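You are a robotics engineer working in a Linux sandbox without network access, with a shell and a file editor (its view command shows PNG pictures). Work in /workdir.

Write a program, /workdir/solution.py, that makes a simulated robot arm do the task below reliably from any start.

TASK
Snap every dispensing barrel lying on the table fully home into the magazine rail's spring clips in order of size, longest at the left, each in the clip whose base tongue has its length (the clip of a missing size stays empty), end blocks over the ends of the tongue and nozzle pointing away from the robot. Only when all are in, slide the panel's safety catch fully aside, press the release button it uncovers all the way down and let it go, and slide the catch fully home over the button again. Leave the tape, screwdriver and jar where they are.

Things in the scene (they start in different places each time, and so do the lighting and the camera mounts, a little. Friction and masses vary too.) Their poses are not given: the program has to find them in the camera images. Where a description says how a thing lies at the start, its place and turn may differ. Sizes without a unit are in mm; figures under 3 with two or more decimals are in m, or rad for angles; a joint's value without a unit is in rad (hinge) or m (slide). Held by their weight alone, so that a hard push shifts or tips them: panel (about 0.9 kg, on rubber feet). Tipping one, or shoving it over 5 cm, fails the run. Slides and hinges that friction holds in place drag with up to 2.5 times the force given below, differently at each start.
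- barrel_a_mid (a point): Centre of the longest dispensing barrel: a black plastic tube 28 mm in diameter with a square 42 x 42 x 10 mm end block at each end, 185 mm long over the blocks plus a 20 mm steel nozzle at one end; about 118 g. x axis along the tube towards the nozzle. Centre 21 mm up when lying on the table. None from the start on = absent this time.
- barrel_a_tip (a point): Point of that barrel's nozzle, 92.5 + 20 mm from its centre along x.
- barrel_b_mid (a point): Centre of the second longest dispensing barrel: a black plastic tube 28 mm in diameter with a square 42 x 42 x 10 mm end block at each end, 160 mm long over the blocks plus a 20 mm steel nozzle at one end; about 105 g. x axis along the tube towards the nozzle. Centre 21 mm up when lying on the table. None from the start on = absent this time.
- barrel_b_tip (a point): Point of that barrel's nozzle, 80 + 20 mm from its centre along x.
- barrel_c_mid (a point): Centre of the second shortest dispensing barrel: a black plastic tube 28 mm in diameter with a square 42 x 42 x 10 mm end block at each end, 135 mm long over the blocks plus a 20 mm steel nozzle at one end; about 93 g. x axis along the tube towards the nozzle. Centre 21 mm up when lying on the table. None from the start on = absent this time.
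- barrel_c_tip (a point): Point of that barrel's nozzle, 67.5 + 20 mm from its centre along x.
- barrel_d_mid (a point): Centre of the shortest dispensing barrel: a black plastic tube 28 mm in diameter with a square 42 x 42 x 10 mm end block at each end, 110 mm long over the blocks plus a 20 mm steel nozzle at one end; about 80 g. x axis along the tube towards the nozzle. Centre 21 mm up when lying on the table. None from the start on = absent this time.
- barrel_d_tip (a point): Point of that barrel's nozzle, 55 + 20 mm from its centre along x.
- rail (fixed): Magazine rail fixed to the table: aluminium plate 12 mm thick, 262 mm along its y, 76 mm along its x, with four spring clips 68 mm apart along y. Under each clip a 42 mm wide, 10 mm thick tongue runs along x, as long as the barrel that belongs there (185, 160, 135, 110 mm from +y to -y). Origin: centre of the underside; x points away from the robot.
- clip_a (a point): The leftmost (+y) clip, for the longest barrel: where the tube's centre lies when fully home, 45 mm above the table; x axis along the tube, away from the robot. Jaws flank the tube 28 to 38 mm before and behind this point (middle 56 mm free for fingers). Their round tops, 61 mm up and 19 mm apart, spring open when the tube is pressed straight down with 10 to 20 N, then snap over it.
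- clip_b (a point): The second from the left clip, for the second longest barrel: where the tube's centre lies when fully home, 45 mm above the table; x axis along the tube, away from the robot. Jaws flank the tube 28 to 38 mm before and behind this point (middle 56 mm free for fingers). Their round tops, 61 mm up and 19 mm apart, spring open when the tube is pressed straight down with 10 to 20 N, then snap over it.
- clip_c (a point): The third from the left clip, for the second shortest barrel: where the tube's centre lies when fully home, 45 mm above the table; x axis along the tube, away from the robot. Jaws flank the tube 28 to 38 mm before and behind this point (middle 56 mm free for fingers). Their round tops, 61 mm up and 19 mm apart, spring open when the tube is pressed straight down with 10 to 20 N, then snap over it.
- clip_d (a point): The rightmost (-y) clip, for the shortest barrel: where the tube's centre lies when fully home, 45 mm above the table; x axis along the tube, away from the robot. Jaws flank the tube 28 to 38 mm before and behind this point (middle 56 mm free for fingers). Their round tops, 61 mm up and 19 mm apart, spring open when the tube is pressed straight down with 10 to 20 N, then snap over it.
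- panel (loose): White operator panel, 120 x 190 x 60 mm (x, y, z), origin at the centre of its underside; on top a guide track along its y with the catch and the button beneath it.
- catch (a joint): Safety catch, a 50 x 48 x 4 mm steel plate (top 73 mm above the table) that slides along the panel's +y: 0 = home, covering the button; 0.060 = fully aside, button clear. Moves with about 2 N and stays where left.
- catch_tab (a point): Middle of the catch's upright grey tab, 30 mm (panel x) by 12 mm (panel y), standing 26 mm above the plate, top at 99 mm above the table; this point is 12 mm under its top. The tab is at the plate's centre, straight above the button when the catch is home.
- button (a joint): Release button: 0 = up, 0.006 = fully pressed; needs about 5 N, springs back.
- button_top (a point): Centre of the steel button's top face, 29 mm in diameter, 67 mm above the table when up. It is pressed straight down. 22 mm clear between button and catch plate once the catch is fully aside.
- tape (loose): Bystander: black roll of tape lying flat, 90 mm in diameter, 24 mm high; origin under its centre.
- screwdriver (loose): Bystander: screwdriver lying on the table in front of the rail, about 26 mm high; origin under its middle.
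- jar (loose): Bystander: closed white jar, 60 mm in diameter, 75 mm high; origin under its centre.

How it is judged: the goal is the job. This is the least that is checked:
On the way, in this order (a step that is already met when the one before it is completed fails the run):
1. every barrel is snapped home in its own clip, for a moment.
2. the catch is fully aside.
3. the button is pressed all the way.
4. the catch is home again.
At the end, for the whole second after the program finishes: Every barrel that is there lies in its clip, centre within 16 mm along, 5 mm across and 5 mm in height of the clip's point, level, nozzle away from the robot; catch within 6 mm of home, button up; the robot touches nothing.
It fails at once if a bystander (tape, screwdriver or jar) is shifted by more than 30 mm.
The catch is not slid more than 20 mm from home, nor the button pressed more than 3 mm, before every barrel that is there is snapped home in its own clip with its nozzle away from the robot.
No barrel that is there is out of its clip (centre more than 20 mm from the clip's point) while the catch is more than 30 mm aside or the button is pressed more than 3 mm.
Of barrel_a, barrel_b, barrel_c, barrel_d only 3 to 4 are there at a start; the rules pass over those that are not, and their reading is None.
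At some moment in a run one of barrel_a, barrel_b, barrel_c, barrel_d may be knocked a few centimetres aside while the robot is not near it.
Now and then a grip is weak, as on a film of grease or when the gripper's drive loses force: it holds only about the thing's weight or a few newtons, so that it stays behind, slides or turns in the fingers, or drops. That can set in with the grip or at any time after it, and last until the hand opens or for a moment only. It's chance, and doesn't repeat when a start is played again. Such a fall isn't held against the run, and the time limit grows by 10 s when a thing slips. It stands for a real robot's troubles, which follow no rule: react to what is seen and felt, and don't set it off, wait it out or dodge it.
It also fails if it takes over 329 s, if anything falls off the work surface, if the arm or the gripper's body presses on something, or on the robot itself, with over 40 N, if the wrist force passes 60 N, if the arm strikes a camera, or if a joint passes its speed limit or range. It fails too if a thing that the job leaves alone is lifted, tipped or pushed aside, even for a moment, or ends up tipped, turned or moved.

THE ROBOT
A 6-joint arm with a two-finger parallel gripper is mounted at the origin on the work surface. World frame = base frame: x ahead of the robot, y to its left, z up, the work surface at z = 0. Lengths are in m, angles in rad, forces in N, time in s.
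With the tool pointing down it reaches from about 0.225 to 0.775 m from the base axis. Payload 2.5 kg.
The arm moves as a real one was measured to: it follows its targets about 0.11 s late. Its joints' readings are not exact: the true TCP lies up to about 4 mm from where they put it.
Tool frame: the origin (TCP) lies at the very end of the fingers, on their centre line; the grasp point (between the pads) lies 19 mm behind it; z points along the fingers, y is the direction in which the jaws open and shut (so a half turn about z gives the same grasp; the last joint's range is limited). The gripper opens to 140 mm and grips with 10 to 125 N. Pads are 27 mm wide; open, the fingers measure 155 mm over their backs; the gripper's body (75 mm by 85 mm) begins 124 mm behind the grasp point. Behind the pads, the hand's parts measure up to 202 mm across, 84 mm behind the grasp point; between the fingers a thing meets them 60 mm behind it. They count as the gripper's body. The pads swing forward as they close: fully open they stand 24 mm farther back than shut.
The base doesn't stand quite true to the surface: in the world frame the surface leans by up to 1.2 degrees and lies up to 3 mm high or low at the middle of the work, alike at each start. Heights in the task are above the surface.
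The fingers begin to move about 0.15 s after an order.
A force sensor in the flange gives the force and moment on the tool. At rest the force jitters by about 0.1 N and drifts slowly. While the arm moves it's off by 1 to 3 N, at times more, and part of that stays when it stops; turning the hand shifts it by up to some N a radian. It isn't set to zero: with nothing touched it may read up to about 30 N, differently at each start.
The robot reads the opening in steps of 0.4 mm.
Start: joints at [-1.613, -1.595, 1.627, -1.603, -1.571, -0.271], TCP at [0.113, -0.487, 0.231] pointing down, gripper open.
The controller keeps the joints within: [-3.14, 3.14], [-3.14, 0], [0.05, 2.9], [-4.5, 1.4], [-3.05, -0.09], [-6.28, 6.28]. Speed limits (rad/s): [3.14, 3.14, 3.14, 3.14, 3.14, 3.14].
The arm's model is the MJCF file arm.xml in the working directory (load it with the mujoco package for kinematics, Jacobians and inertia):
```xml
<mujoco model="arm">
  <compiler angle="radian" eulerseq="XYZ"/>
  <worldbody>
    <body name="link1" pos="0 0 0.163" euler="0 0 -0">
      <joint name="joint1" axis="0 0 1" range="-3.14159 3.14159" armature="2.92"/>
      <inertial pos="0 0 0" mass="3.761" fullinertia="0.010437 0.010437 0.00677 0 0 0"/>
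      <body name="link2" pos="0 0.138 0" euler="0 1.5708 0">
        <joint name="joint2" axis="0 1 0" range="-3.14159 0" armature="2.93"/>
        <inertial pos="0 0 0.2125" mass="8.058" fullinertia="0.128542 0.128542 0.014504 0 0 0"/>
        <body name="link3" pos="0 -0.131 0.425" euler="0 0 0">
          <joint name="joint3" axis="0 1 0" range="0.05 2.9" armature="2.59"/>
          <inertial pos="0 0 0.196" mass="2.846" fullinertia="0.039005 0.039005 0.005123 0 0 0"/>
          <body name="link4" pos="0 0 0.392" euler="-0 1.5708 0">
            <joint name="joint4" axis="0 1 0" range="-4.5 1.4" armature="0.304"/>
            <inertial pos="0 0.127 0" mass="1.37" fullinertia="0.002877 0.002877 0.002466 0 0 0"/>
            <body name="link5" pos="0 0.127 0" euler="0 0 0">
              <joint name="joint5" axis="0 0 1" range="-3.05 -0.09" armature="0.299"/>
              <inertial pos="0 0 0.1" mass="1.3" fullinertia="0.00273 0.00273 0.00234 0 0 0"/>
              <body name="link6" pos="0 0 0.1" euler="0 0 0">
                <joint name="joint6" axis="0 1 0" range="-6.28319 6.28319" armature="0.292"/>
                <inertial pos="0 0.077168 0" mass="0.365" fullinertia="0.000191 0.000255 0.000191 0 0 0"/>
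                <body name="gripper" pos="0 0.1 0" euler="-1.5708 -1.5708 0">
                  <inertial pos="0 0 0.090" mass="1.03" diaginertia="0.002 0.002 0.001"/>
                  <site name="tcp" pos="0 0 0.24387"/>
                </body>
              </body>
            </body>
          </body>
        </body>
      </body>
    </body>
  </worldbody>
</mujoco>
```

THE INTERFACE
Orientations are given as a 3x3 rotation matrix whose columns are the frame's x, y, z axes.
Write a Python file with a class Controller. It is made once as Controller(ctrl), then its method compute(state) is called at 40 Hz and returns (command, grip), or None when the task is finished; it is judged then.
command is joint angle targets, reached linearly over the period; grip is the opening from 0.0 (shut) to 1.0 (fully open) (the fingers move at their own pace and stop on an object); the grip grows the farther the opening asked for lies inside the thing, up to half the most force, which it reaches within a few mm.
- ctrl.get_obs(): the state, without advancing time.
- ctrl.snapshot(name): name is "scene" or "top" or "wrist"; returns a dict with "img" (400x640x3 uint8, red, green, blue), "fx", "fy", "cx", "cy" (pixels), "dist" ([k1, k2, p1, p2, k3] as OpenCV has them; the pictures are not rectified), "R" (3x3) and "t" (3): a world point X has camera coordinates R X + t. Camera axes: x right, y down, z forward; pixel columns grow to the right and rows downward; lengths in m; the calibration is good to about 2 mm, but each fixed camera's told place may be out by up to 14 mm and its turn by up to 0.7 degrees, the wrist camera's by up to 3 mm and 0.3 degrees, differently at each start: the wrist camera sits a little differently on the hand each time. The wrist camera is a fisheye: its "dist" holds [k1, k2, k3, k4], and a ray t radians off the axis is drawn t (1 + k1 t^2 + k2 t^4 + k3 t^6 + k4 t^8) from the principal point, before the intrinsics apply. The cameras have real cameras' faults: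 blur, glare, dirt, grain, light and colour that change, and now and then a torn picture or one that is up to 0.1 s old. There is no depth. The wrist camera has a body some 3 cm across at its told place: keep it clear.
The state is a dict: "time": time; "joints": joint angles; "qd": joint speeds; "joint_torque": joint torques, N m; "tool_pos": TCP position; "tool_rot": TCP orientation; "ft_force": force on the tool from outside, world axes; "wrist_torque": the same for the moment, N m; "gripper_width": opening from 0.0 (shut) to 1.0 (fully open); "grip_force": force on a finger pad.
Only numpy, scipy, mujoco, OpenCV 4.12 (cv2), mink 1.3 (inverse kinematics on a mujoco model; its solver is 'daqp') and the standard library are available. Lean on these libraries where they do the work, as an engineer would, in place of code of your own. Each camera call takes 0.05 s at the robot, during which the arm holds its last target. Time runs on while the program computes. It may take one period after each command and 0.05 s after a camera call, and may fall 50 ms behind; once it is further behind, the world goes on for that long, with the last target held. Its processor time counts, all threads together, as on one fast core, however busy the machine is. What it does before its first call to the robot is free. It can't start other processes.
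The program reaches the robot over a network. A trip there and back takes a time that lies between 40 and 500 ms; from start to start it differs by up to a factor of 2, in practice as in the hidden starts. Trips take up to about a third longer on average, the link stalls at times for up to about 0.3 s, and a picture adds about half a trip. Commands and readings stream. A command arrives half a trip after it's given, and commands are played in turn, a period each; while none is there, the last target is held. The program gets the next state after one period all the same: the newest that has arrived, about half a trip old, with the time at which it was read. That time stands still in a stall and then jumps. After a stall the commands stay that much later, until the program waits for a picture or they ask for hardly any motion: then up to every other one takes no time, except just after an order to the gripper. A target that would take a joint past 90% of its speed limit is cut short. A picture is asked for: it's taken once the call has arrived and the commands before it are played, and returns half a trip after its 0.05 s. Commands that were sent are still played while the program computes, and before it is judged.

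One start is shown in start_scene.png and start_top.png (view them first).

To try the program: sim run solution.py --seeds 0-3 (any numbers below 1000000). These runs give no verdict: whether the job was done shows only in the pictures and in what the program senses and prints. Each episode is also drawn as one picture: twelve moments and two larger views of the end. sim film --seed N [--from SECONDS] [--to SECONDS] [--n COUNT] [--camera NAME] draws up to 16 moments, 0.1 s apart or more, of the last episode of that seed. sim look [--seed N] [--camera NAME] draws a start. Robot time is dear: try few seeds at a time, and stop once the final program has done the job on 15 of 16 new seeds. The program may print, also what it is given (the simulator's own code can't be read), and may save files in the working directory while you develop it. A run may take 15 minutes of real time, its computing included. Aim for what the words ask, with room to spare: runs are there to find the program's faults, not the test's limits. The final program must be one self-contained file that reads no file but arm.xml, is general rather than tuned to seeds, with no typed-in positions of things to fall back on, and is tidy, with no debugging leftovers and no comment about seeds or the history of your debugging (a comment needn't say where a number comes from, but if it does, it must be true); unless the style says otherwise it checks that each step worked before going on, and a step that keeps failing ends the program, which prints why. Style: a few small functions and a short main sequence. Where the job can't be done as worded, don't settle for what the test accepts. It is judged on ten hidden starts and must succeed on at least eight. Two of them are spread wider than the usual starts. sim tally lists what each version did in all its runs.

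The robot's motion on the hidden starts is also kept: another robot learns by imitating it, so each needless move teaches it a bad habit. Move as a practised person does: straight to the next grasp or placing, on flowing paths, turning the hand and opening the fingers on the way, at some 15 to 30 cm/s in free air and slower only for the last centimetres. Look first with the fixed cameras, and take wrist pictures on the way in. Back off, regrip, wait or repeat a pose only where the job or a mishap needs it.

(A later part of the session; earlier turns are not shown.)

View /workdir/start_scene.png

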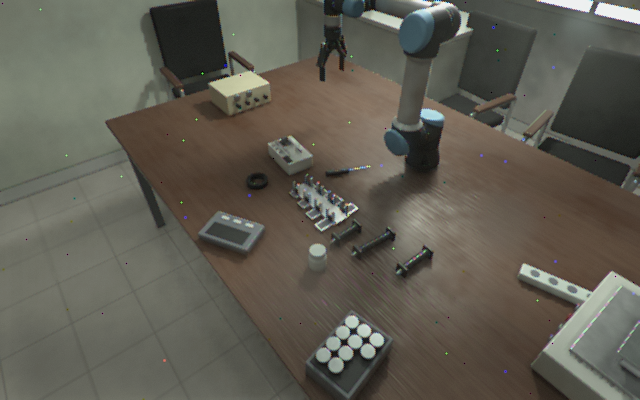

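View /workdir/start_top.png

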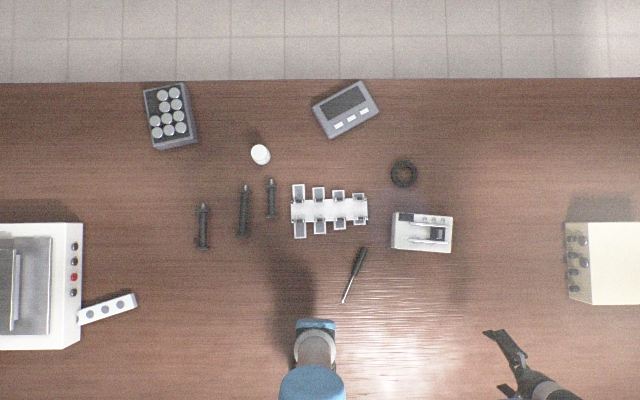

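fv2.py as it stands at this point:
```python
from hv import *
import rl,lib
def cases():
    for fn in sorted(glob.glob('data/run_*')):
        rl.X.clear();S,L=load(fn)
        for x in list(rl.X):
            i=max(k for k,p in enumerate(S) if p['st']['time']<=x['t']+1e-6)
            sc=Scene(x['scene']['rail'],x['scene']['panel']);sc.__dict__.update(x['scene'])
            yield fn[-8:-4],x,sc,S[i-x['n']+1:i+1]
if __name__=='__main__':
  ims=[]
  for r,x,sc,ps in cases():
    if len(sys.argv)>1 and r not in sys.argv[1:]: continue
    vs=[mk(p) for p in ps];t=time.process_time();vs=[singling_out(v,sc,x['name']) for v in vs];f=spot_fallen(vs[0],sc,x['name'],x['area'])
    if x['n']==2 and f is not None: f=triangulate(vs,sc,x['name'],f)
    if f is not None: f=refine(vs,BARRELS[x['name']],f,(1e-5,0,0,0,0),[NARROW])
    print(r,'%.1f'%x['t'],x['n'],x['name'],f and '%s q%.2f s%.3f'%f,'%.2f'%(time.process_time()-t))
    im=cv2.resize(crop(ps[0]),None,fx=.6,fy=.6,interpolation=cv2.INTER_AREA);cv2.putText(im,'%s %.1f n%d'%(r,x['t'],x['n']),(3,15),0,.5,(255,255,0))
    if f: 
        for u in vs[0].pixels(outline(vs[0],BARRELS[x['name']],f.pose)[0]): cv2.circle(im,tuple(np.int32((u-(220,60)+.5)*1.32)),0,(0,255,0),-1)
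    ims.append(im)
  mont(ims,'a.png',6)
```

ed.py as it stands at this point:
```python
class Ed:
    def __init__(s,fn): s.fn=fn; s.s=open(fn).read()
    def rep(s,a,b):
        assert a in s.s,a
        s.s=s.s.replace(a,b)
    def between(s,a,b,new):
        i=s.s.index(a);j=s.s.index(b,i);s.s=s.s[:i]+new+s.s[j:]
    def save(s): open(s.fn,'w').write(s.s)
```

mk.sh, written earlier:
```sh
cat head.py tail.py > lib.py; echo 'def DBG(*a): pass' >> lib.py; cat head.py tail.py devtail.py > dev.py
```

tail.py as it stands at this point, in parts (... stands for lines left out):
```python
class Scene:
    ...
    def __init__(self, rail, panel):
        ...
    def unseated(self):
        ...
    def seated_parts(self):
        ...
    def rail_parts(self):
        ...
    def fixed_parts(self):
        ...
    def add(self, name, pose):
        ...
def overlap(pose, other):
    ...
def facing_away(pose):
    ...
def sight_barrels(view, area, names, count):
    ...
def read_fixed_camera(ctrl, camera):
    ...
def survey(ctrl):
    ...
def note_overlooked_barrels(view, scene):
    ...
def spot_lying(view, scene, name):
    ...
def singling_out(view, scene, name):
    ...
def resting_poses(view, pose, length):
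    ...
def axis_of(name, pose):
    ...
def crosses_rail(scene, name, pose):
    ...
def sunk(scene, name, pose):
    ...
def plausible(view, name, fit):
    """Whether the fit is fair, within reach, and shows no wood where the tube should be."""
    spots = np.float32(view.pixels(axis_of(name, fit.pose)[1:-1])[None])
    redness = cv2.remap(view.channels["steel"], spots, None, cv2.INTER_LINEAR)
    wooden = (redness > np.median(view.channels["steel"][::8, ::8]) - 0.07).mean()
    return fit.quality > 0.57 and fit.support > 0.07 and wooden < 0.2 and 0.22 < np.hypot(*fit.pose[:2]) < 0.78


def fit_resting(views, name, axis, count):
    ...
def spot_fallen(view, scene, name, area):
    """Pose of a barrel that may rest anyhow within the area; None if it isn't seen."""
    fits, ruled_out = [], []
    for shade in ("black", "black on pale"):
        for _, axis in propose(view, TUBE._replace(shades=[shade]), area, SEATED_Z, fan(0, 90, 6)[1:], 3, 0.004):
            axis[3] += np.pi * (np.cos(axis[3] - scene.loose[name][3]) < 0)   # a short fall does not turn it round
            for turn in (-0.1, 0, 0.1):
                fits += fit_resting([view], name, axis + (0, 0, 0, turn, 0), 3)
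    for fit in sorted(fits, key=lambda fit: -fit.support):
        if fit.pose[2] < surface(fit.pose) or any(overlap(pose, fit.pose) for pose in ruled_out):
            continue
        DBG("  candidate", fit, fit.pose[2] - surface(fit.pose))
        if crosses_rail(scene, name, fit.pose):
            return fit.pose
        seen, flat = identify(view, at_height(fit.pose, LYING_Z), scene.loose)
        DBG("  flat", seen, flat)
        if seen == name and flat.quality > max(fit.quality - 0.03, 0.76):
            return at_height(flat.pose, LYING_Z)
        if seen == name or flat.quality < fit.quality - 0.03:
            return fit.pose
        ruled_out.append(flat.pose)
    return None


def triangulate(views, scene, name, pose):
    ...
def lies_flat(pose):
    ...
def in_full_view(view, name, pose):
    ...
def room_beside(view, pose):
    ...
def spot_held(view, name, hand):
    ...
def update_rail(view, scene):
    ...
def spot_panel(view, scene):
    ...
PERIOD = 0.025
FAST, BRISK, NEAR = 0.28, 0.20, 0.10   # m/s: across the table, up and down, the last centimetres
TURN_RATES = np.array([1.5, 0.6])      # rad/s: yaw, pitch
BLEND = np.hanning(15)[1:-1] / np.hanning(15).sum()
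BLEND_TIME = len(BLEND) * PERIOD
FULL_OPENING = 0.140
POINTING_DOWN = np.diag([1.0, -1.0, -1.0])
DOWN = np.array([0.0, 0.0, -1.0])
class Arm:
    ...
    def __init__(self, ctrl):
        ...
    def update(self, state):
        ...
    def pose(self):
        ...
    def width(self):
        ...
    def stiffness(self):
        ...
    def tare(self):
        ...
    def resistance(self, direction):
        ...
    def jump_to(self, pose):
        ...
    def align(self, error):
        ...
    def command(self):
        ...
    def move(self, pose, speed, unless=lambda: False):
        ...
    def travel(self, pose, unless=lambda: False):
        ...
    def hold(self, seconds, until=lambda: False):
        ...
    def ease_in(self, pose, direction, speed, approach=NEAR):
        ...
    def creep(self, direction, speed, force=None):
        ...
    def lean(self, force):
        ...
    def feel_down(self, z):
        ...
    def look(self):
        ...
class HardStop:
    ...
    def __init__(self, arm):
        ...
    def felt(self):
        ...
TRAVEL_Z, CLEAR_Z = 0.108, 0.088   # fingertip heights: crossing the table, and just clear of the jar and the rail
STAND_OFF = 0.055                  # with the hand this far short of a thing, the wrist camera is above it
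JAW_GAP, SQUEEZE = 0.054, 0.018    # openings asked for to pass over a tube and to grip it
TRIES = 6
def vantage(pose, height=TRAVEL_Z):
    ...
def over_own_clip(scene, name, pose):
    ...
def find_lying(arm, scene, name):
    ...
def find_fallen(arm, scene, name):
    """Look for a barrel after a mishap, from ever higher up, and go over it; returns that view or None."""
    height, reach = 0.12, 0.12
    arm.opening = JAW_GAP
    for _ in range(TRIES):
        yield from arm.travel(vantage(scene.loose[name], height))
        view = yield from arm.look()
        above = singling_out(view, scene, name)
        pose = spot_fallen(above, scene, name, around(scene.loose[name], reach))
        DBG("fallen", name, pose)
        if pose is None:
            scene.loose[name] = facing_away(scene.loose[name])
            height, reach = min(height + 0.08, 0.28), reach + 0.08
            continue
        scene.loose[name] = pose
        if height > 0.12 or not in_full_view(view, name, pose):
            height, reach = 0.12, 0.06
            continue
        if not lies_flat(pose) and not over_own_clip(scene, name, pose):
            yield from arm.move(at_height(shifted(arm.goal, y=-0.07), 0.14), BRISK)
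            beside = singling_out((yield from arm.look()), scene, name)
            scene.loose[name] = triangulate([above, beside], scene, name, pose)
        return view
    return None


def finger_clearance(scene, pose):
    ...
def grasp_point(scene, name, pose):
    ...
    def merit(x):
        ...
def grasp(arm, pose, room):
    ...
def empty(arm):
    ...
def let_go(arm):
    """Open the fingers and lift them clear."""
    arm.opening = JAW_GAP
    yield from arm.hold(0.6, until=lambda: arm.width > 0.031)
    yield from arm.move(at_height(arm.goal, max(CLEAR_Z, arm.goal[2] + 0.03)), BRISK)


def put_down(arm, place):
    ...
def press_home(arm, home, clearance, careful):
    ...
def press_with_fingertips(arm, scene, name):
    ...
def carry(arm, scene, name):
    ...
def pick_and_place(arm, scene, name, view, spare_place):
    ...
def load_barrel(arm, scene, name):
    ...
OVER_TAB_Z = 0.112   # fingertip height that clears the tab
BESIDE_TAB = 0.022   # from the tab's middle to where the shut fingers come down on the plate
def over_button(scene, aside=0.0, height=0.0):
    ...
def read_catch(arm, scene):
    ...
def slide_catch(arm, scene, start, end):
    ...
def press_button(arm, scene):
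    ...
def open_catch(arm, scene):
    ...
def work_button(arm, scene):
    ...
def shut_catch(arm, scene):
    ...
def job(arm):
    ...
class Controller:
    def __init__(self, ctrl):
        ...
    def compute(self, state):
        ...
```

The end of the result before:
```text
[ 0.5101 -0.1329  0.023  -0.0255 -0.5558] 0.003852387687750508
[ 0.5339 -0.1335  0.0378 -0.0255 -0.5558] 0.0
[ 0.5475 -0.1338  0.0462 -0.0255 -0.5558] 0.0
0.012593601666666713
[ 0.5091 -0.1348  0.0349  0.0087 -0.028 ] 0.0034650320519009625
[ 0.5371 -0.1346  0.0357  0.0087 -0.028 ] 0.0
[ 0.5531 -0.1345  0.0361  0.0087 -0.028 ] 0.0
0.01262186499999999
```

```bash
cd /workdir && cat > revtail.py <<'E'

# ---- turn the last barrel round first, to exercise the reversed-nozzle path
_load = load_barrel; _turned = []
def load_barrel(arm, scene, name):
    if len(scene.loose) == 2 and not _turned:
        _turned.append(1)
        name, view = yield from find_lying(arm, scene, name)
        pose = scene.loose[name]
        yield from grasp(arm, pose, room_beside(view, pose))
        yield from put_down(arm, pose + (0, 0, 0, np.pi * (1 if pose[3] < 0 else -1), 0))
        yield from arm.move(at_height(pose, .12), BRISK)
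        DBG('TURNED', name)
    yield from _load(arm, scene, name)
E
cat dev.py revtail.py > rev.py
grep -n "DROP = " drop.py; D=$(grep "DROP = " drop.py | sed 's/DROP = //'); (cat dev.py; sed "s/DROPSPEC/$D/" droptail.py) > drop2.py
sim run drop2.py --seeds 6 2>&1 | grep -v "candidate\|flat" | cut -c1-200; sim run rev.py --seeds 8 2>&1 | cut -c1-200
```

```text
1148:DROP = {"a":.07,"b":.2,"c":.05,"d":.12}
seed 6: ran (66.53 s, 5.38 s of it while the program computed)
  peaks (forces smoothed over 0.04 s; joint_speed as a share of its limit): {'wrist_N': 14.08, 'joint_speed': 0.38}
  printed:
    data/run_219002997908.pkl
    0.0 [ 0.5947 -0.0731 -0.0013 -0.0324  0.    ] [ 0.4858 -0.3727 -0.0047 -0.222   0.    ] {'c': array([0.3888, 0.4729, 0.02  , 0.5016, 0.    ]), 'a': array([0.4047, 0.4003, 0.0189, 0.4596, 0.    ]),
    4.5 lying a a Fit([0.4086 0.4052 0.0198 0.4583 0.    ] q0.72 s0.169)
    6.1 grip 0.0245 58.1755 0.0440
    7.8 INJECT drop a
    Barrel a slipped from the fingers.
    9.3 fallen a [0.497  0.0863 0.0192 0.4557 0.    ]
    10.6 fallen a [ 0.4964  0.0855  0.0223  0.4593 -0.0106]
    12.1   stereo Fit([0.4967 0.0856 0.024  0.4603 0.0152] q0.77 s0.361)
    19.1 grip 0.0242 62.1327 0.0270
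    Barrel a slipped from the fingers.
    20.3 fallen a [0.4947 0.0865 0.0192 0.4603 0.    ]
    25.9 grip 0.0245 61.8479 0.0300
    27.3 rail Fit([ 0.5953 -0.0667  0.0055 -0.0371  0.    ] q0.82 s0.315)
    27.3 held [0.0006 0.001  0.014 ] [-0.0022  0.    ] 0.6978
    29.5 press True force 7.5150 bottom 0.0000 at 0.0001
    32.4 lying c c Fit([0.3931 0.477  0.02   0.5099 0.    ] q0.73 s0.136)
    33.8 grip 0.0245 57.8656 0.0440
    36.4 INJECT drop c
    Barrel c slipped from the fingers.
    37.7 fallen c [ 0.519  -0.0961  0.0449 -0.1206 -0.4712]
    39.0   stereo Fit([ 0.5191 -0.0957  0.0472 -0.1185 -0.4798] q0.71 s0.218)
    45.3 grip 0.0249 50.7383 0.0220
    46.7 rail Fit([ 0.5948 -0.0667  0.0047 -0.0323  0.    ] q0.84 s0.341)
    46.7 held [ 0.0005 -0.0006  0.014 ] [-0.0001  0.    ] 0.7373
    51.2 press True force 6.2243 bottom 0.0006 at 0.0008
    53.3 lying d d Fit([ 0.5823  0.1763  0.021  -0.1812  0.    ] q0.77 s0.135)
    54.8 grip 0.0245 58.1128 0.0440
    56.2 INJECT drop d
    Barrel d slipped from the fingers.
    57.8 fallen d None
    59.3 fallen d None
    60.6 fallen d [ 0.5942  0.049   0.0423 -0.0952  0.009 ]
    62.5 fallen d None
    63.6 fallen d None
    64.8 fallen d [ 0.5509 -0.1278  0.0432 -0.2032  0.299 ]
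    Stopped: barrel d cannot be found
seed 6 drawn, picture: /workdir/pics/film_29_6.png
1 run
seed 8: ran (68.49 s, 0.61 s of it while the program computed)
  peaks (forces smoothed over 0.04 s; joint_speed as a share of its limit): {'wrist_N': 22.58, 'joint_speed': 0.6}
  printed:
    data/run_219129425682.pkl
    0.0 [ 0.5119 -0.0336 -0.0023  0.0814  0.    ] [ 0.5319 -0.352  -0.0039 -0.0486  0.    ] {'b': array([0.4586, 0.1688, 0.019 , 0.4525, 0.    ]), 'a': array([0.4556, 0.476 , 0.0213, 0.0067, 0.    ]),
    4.6 lying a a Fit([0.4502 0.4807 0.0209 0.0067 0.    ] q0.88 s0.250)
    6.0 grip 0.0245 62.3647 0.0440
    8.5 rail Fit([ 0.5084 -0.0243  0.0038  0.0855  0.    ] q0.87 s0.333)
    8.5 held [-0.0012  0.0031  0.014 ] [-0.003  0.   ] 0.7539
    10.8 press True force 5.4807 bottom 0.0005 at 0.0007
    12.3 lying b b Fit([0.452  0.176  0.0191 0.457  0.    ] q0.83 s0.202)
    13.8 grip 0.0245 61.9394 0.0440
    15.4 rail Fit([ 0.5079 -0.0246  0.0021  0.0893  0.    ] q0.89 s0.347)
    15.4 held [-0.001  -0.0004  0.014 ] [-0.0003  0.    ] 0.7607
    17.7 press True force 8.1653 bottom 0.0001 at 0.0003
    19.8 lying c c Fit([0.3655 0.2211 0.0181 0.2723 0.    ] q0.83 s0.183)
    21.2 grip 0.0245 61.5523 0.0440
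    35.0 TURNED c
    35.8 lying c c Fit([0.3626 0.226  0.0181 3.4186 0.    ] q0.85 s0.191)
    38.9 grip 0.0245 61.6099 0.0440
    41.9 rail Fit([ 0.508  -0.0238  0.0038  0.0866  0.    ] q0.81 s0.273)
    41.9 held [-0.0023 -0.0003  0.014 ] [-0.0011  0.    ] 0.8217
    44.2 press True force 5.7168 bottom 0.0008 at 0.0006
    46.8 lying d d Fit([0.409  0.3966 0.0198 0.1776 0.    ] q0.87 s0.186)
    Barrel d is not where it was first seen.
    47.6 lying d d Fit([0.4092 0.3968 0.0198 0.1667 0.    ] q0.89 s0.179)
    49.0 grip 0.0245 62.7266 0.0440
    51.9 rail Fit([ 0.5081 -0.0241  0.0059  0.0881  0.    ] q0.84 s0.178)
    51.9 held [-0.0013 -0.0002  0.014 ] [-0.0002  0.    ] 0.8329
    54.1 press True force 7.0211 bottom 0.0000 at 0.0006
    56.3 panel Fit([ 0.53   -0.3394  0.0005 -0.038   0.    ] q0.89 s0.350) [-0.0014 -0.0421  0.    ] 0.8239 0.0992
    57.8 plate 0.0731
    58.9 slid 2.5244 5.8649
    59.9 stop 0.0126 6.5091 4.9750
    61.1 panel Fit([ 0.5311 -0.336  -0.0004 -0.0414  0.    ] q0.93 s0.246) [-0.0027  0.0142  0.    ] 0.8201 0.0731
    62.4 button True 0.0061 13.4159
    64.7 plate 0.0731
    65.8 slid 2.4406 7.2306
    66.1 stop 0.0025 7.0597 9.0934
    67.2 panel Fit([ 0.5311 -0.3358 -0.0002 -0.0423  0.    ] q0.92 s0.242) [-0.0028 -0.0441  0.    ] 0.7743 0.0494
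    Done: barrels a, b, c, d are home, the button was pressed and the catch is shut.
seed 8 drawn, picture: /workdir/pics/film_30_8.png
1 run
```

```bash
cd /workdir && python fv2.py 7908; sim run --help | head -20
```

View /workdir/a.png

View /workdir/pics/film_30_8.png

```text
7908 9.3 1 a [0.497  0.0863 0.0192 0.4557 0.    ] q0.78 s0.169 0.81
7908 10.6 1 a [ 0.4964  0.0855  0.0223  0.4593 -0.0106] q0.74 s0.177 0.77
7908 12.1 2 a [0.4967 0.0856 0.024  0.4603 0.0146] q0.77 s0.363 1.15
7908 20.3 1 a [0.4947 0.0865 0.0192 0.4603 0.    ] q0.78 s0.203 0.81
7908 37.7 1 c [ 0.519  -0.0961  0.0449 -0.1206 -0.4712] q0.76 s0.131 0.67
7908 39.0 2 c [ 0.5191 -0.0957  0.0472 -0.1185 -0.4797] q0.71 s0.217 1.03
7908 57.8 1 d None 0.64
7908 59.3 1 d None 0.61
7908 60.6 1 d [ 0.5942  0.049   0.0423 -0.0952  0.009 ] q0.71 s0.069 0.59
7908 62.5 1 d None 0.71
7908 63.6 1 d None 0.79
7908 64.8 1 d [ 0.5509 -0.1278  0.0432 -0.2032  0.299 ] q0.69 s0.078 0.74
usage: sim run [-h] [--seeds SEEDS] [--film] program

positional arguments:
  program

options:
  -h, --help     show this help message and exit
  --seeds SEEDS
  --film
```

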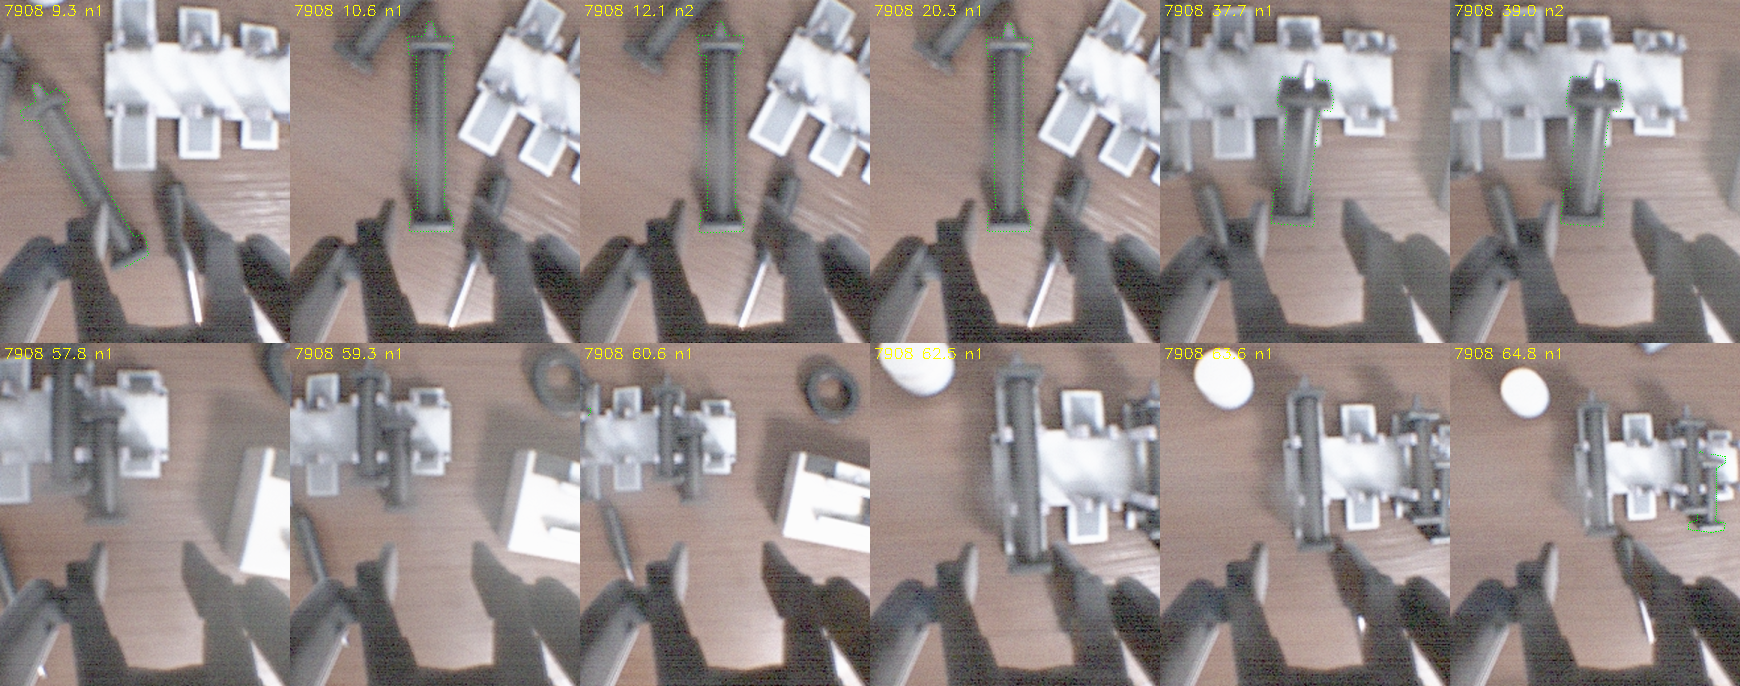

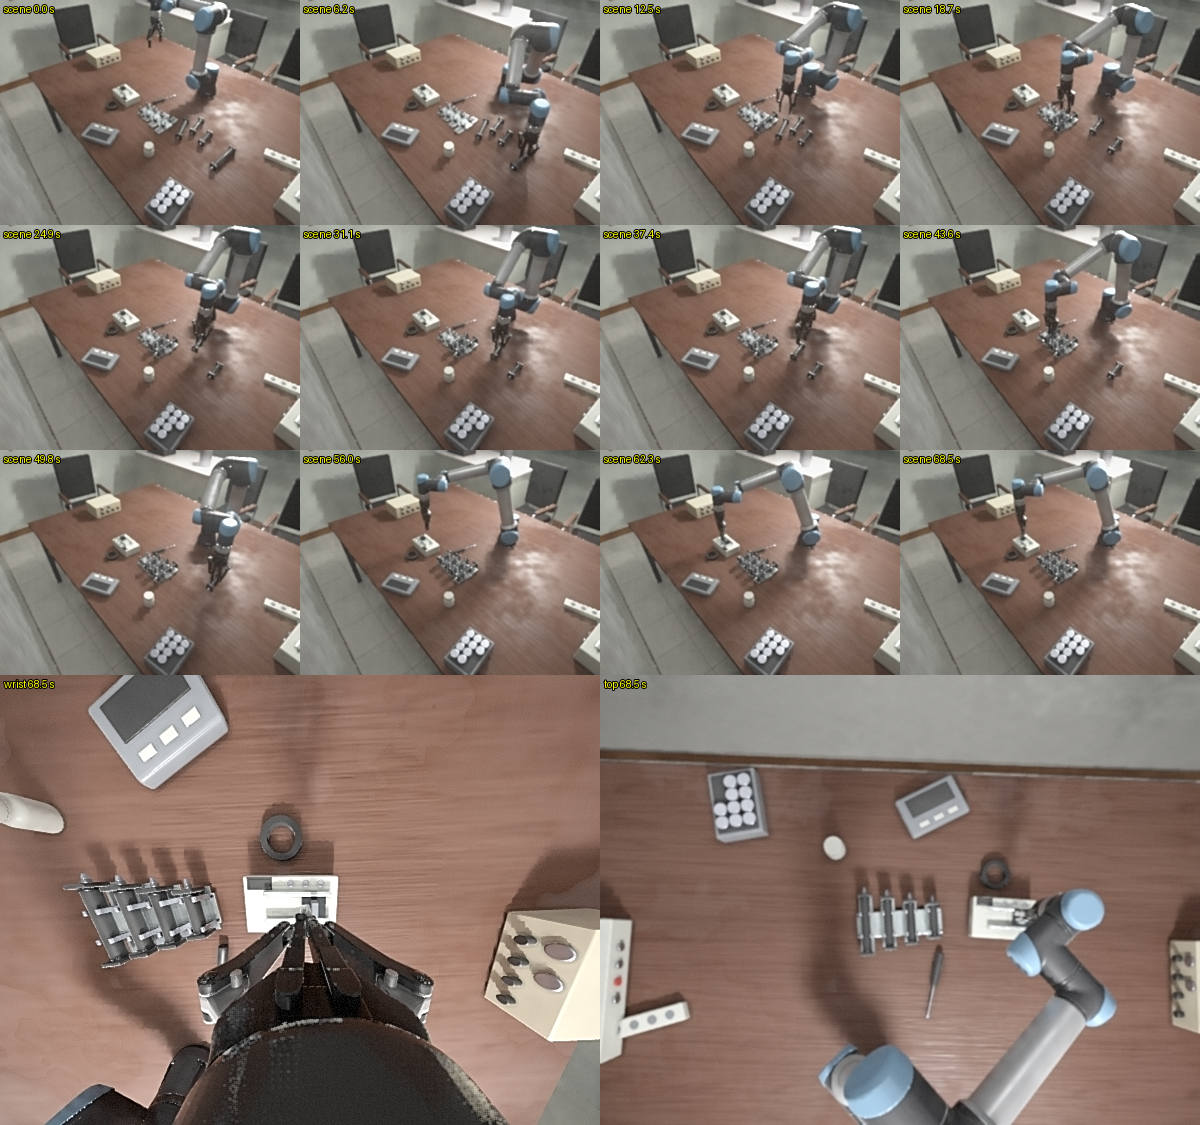

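```bash
cd /workdir && cat hv.py; python - <<'E'
from fv2 import *
for r,x,sc,ps in cases():
    if r=='7908' and x['name']=='d' and x['t']<61:
        v=singling_out(mk(ps[0]),sc,'d');print(x['t'],x['area'])
        for shade in ("black", "black on pale"):
            for s,axis in propose(v, TUBE._replace(shades=[shade]), x['area'], SEATED_Z, fan(0, 90, 6)[1:], 3, 0.004):
                print(shade,'%.2f'%s,axis)
                fits=[]
                for turn in (-.1,0,.1):
                    g=sorted([slide_along(v,BARRELS['d'],p) for p in resting_poses(v,axis+(0,0,0,turn,0),.11)],key=lambda f:-f.support)
                    fits+=[refine([v],BARRELS['d'],q.pose,FREE) for q in g[:3]]
                for f in sorted(fits,key=lambda f:-f.support)[:2]: print('     %s q%.2f s%.3f'%f,plausible(v,'d',f))
E
```

```text
from tv import *
from rl import load
def at(r,t):
    S,_=load(r);return min(S,key=lambda p:abs(p['st']['time']-t))
def crop(p):
    im=p['img'][60:320,220:440];return cv2.resize(np.uint8(255*(im/255.)**.7),None,fx=2.2,fy=2.2,interpolation=cv2.INTER_CUBIC)
if __name__=='__main__':
  mont([crop(at(*a)) for a in(('5155',7.1),('5155',15.8),('5155',27.1),('5155',37.5),('5186',7.7),('5185',34.3),('5421',34),('5421',50.4))],'a.png',4)
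57.8083 (array([ 0.4165, -0.2867]), array([ 0.6565, -0.0467]))
black 0.60 [ 0.5685 -0.1347  0.0429  0.      0.    ]
     [ 0.548  -0.1334  0.0219 -0.005  -0.001 ] q0.63 s0.070 False
     [ 0.5516 -0.1347  0.0445  0.0417  0.303 ] q0.64 s0.069 False
black 0.50 [ 0.6165 -0.0587  0.0441  0.4189  0.    ]
     [ 0.66   -0.0356  0.0191  0.4772  0.7192] q0.50 s0.029 False
     [ 0.6746 -0.0325  0.0424  0.3932 -0.0297] q0.45 s0.021 False
black 0.44 [ 0.5845 -0.1787  0.0429  0.      0.    ]
     [ 0.5896 -0.1798  0.0501 -0.0299  0.7783] q0.35 s-0.017 False
     [ 0.596  -0.178   0.0262 -0.034   0.723 ] q0.23 s-0.052 False
black on pale 0.76 [ 0.5885 -0.1347  0.0432  0.      0.    ]
     [ 0.5513 -0.1346  0.0425 -0.0003  0.0319] q0.62 s0.068 False
     [ 0.5478 -0.1334  0.0209  0.0046  0.0071] q0.62 s0.067 False
black on pale 0.57 [ 0.5205 -0.2507  0.0416  0.      0.    ]
     [ 0.5423 -0.2385  0.0817  0.1368 -0.7034] q0.47 s0.026 False
     [ 0.5476 -0.2411  0.0631  0.0649 -0.441 ] q0.42 s0.009 False
black on pale 0.43 [ 0.6285 -0.1667  0.0436  1.2566  0.    ]
     [ 0.6345 -0.1465  0.0417  1.2525  0.0154] q0.56 s0.048 False
     [ 0.634  -0.1476  0.0369  1.3009  0.0486] q0.55 s0.043 False
59.2667 (array([ 0.3365, -0.3667]), array([0.7365, 0.0333]))
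black 0.62 [ 0.4565 -0.0147  0.042   0.2094  0.    ]
     [ 0.442  -0.0334  0.0717  0.6124  0.7008] q0.59 s0.038 False
     [ 0.4441 -0.0334  0.0719  0.6754  0.7165] q0.58 s0.035 False
black 0.58 [ 0.5885 -0.1347  0.0432  0.      0.    ]
     [ 0.5501 -0.1344  0.0435  0.0158  0.0169] q0.62 s0.066 False
     [ 0.552  -0.1347  0.0499  0.044   0.2813] q0.58 s0.053 False
black 0.50 [0.5725 0.0013 0.0438 0.     0.    ]
     [ 0.5195 -0.0093  0.0411 -0.0109 -0.0054] q0.59 s0.067 False
     [ 0.5136  0.0004  0.0166 -0.1098 -0.3097] q0.48 s0.026 False
black on pale 0.75 [ 0.5885 -0.1347  0.0432  0.      0.    ]
     [ 0.5501 -0.1344  0.0435  0.0158  0.0169] q0.62 s0.066 False
     [ 0.552  -0.1347  0.0499  0.044   0.2813] q0.58 s0.053 False
black on pale 0.70 [ 0.4765 -0.0107  0.0423  0.2094  0.    ]
     [ 0.4312 -0.0114  0.0147  0.0361 -0.3088] q0.56 s0.037 False
     [ 0.4359 -0.0117  0.0169  0.2528  0.0374] q0.53 s0.035 False
black on pale 0.54 [ 0.5965 -0.0707  0.0437  0.      0.    ]
     [ 0.6171 -0.0853  0.0725 -0.196  -0.7158] q0.59 s0.046 False
     [ 0.6135 -0.0715  0.0273 -0.1049  0.389 ] q0.57 s0.037 False
60.6083 (array([ 0.2565, -0.4467]), array([0.8165, 0.1133]))
black 0.72 [ 0.4565 -0.0147  0.042   0.2094  0.    ]
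     [ 0.4337 -0.0165  0.0308 -0.0283 -0.5093] q0.61 s0.058 False
     [ 0.4628 -0.0137  0.0402  0.21   -0.0003] q0.56 s0.051 False
black 0.61 [ 0.5885 -0.1347  0.0432  0.      0.    ]
     [ 0.5503 -0.1334  0.026   0.0007 -0.2916] q0.62 s0.064 False
     [ 0.5517 -0.1338  0.0319  0.0267 -0.31  ] q0.62 s0.062 False
black 0.58 [0.5965 0.0653 0.0445 0.     0.    ]
     [ 0.5942  0.049   0.0423 -0.0952  0.009 ] q0.71 s0.071 True
     [0.5998 0.0449 0.0298 0.1561 0.3059] q0.73 s0.068 False
black on pale 0.82 [ 0.4605 -0.0147  0.0421  0.2094  0.    ]
     [ 0.4628 -0.0137  0.0403  0.21   -0.    ] q0.56 s0.053 False
     [ 0.4655 -0.0215  0.064   0.2048 -0.0044] q0.56 s0.050 False
black on pale 0.76 [ 0.5885 -0.1347  0.0432  0.      0.    ]
     [ 0.5503 -0.1334  0.026   0.0007 -0.2916] q0.62 s0.064 False
     [ 0.5517 -0.1338  0.0319  0.0267 -0.31  ] q0.62 s0.062 False
black on pale 0.64 [0.5965 0.0653 0.0445 0.     0.    ]
     [ 0.5942  0.049   0.0423 -0.0952  0.009 ] q0.71 s0.071 True
     [0.5998 0.0449 0.0298 0.1561 0.3059] q0.73 s0.068 False
```

```bash
cd /workdir && python fv2.py > /tmp/before.txt; python - <<'E'
from ed import Ed
e=Ed('tail.py')
e.rep('fit.quality > 0.57 and fit.support > 0.07 and wooden','fit.quality > 0.57 and fit.support > 0.05 and wooden')
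e.rep('''    for fit in sorted(fits, key=lambda fit: -fit.support):
        if fit.pose[2] < surface(fit.pose) or any(overlap(pose, fit.pose) for pose in ruled_out):
            continue
''','''    for fit in sorted(fits, key=merit, reverse=True):
        if merit(fit) < 0.045 or fit.pose[2] < surface(fit.pose) or any(overlap(pose, fit.pose) for pose in ruled_out):
            continue
''')
e.rep('''    fits, ruled_out = [], []
''','''    def merit(fit):   # the farther from where it was lost, the more evidence it takes
        return fit.support - min(0.3 * np.linalg.norm(fit.pose[:2] - np.mean(area, axis=0)), 0.04)
    fits, ruled_out = [], []
''')
e.rep('''    arm.opening = JAW_GAP
    for _ in range(TRIES):
''','''    arm.opening = JAW_GAP
    for _ in range(LOOKS):
''')
e.rep('TRIES = 6\n','TRIES, LOOKS = 6, 9                # goes at one barrel; pictures in one search for it\n')
e.save()
E
sh mk.sh; python fv2.py > /tmp/after.txt; diff <(cut -d' ' -f1-14 /tmp/before.txt | sed 's/ [0-9.]*$//') <(cut -d' ' -f1-14 /tmp/after.txt| sed 's/ [0-9.]*$//'); wc -l /tmp/after.txt
```

```text
31,32c31,32
< 6022 39.6 2 c [ 0.5161 -0.0916  0.0434  0.1277  0.3474] q0.47
< 6022 47.7 1 c [ 0.5173 -0.0814  0.0398 -0.5057 -0.4225] q0.79 s0.144
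---
> 6022 39.6 2 c [ 0.5222 -0.0958  0.0514  0.3311  0.5611] q0.48
> 6022 47.7 1 c [ 0.5175 -0.0815  0.0328 -0.5056 -0.374 ] q0.79 s0.145
52,54c52,54
< 7908 57.8 1 d None
< 7908 59.3 1 d None
< 7908 60.6 1 d [ 0.5942  0.049   0.0423 -0.0952 
---
> 7908 57.8 1 d [ 0.548  -0.1334  0.0219 -0.005  -0.001 ]
> 7908 59.3 1 d [ 0.5501 -0.1344  0.0435  0.0158  0.0169] q0.62
> 7908 60.6 1 d [ 0.5503 -0.1334  0.026   0.0007 -0.2916] q0.62
57c57
< 7908 64.8 1 d [ 0.5509 -0.1278  0.0432 -0.2032  0.299 ] q0.69
---
> 7908 64.8 1 d None
57 /tmp/after.txt
```

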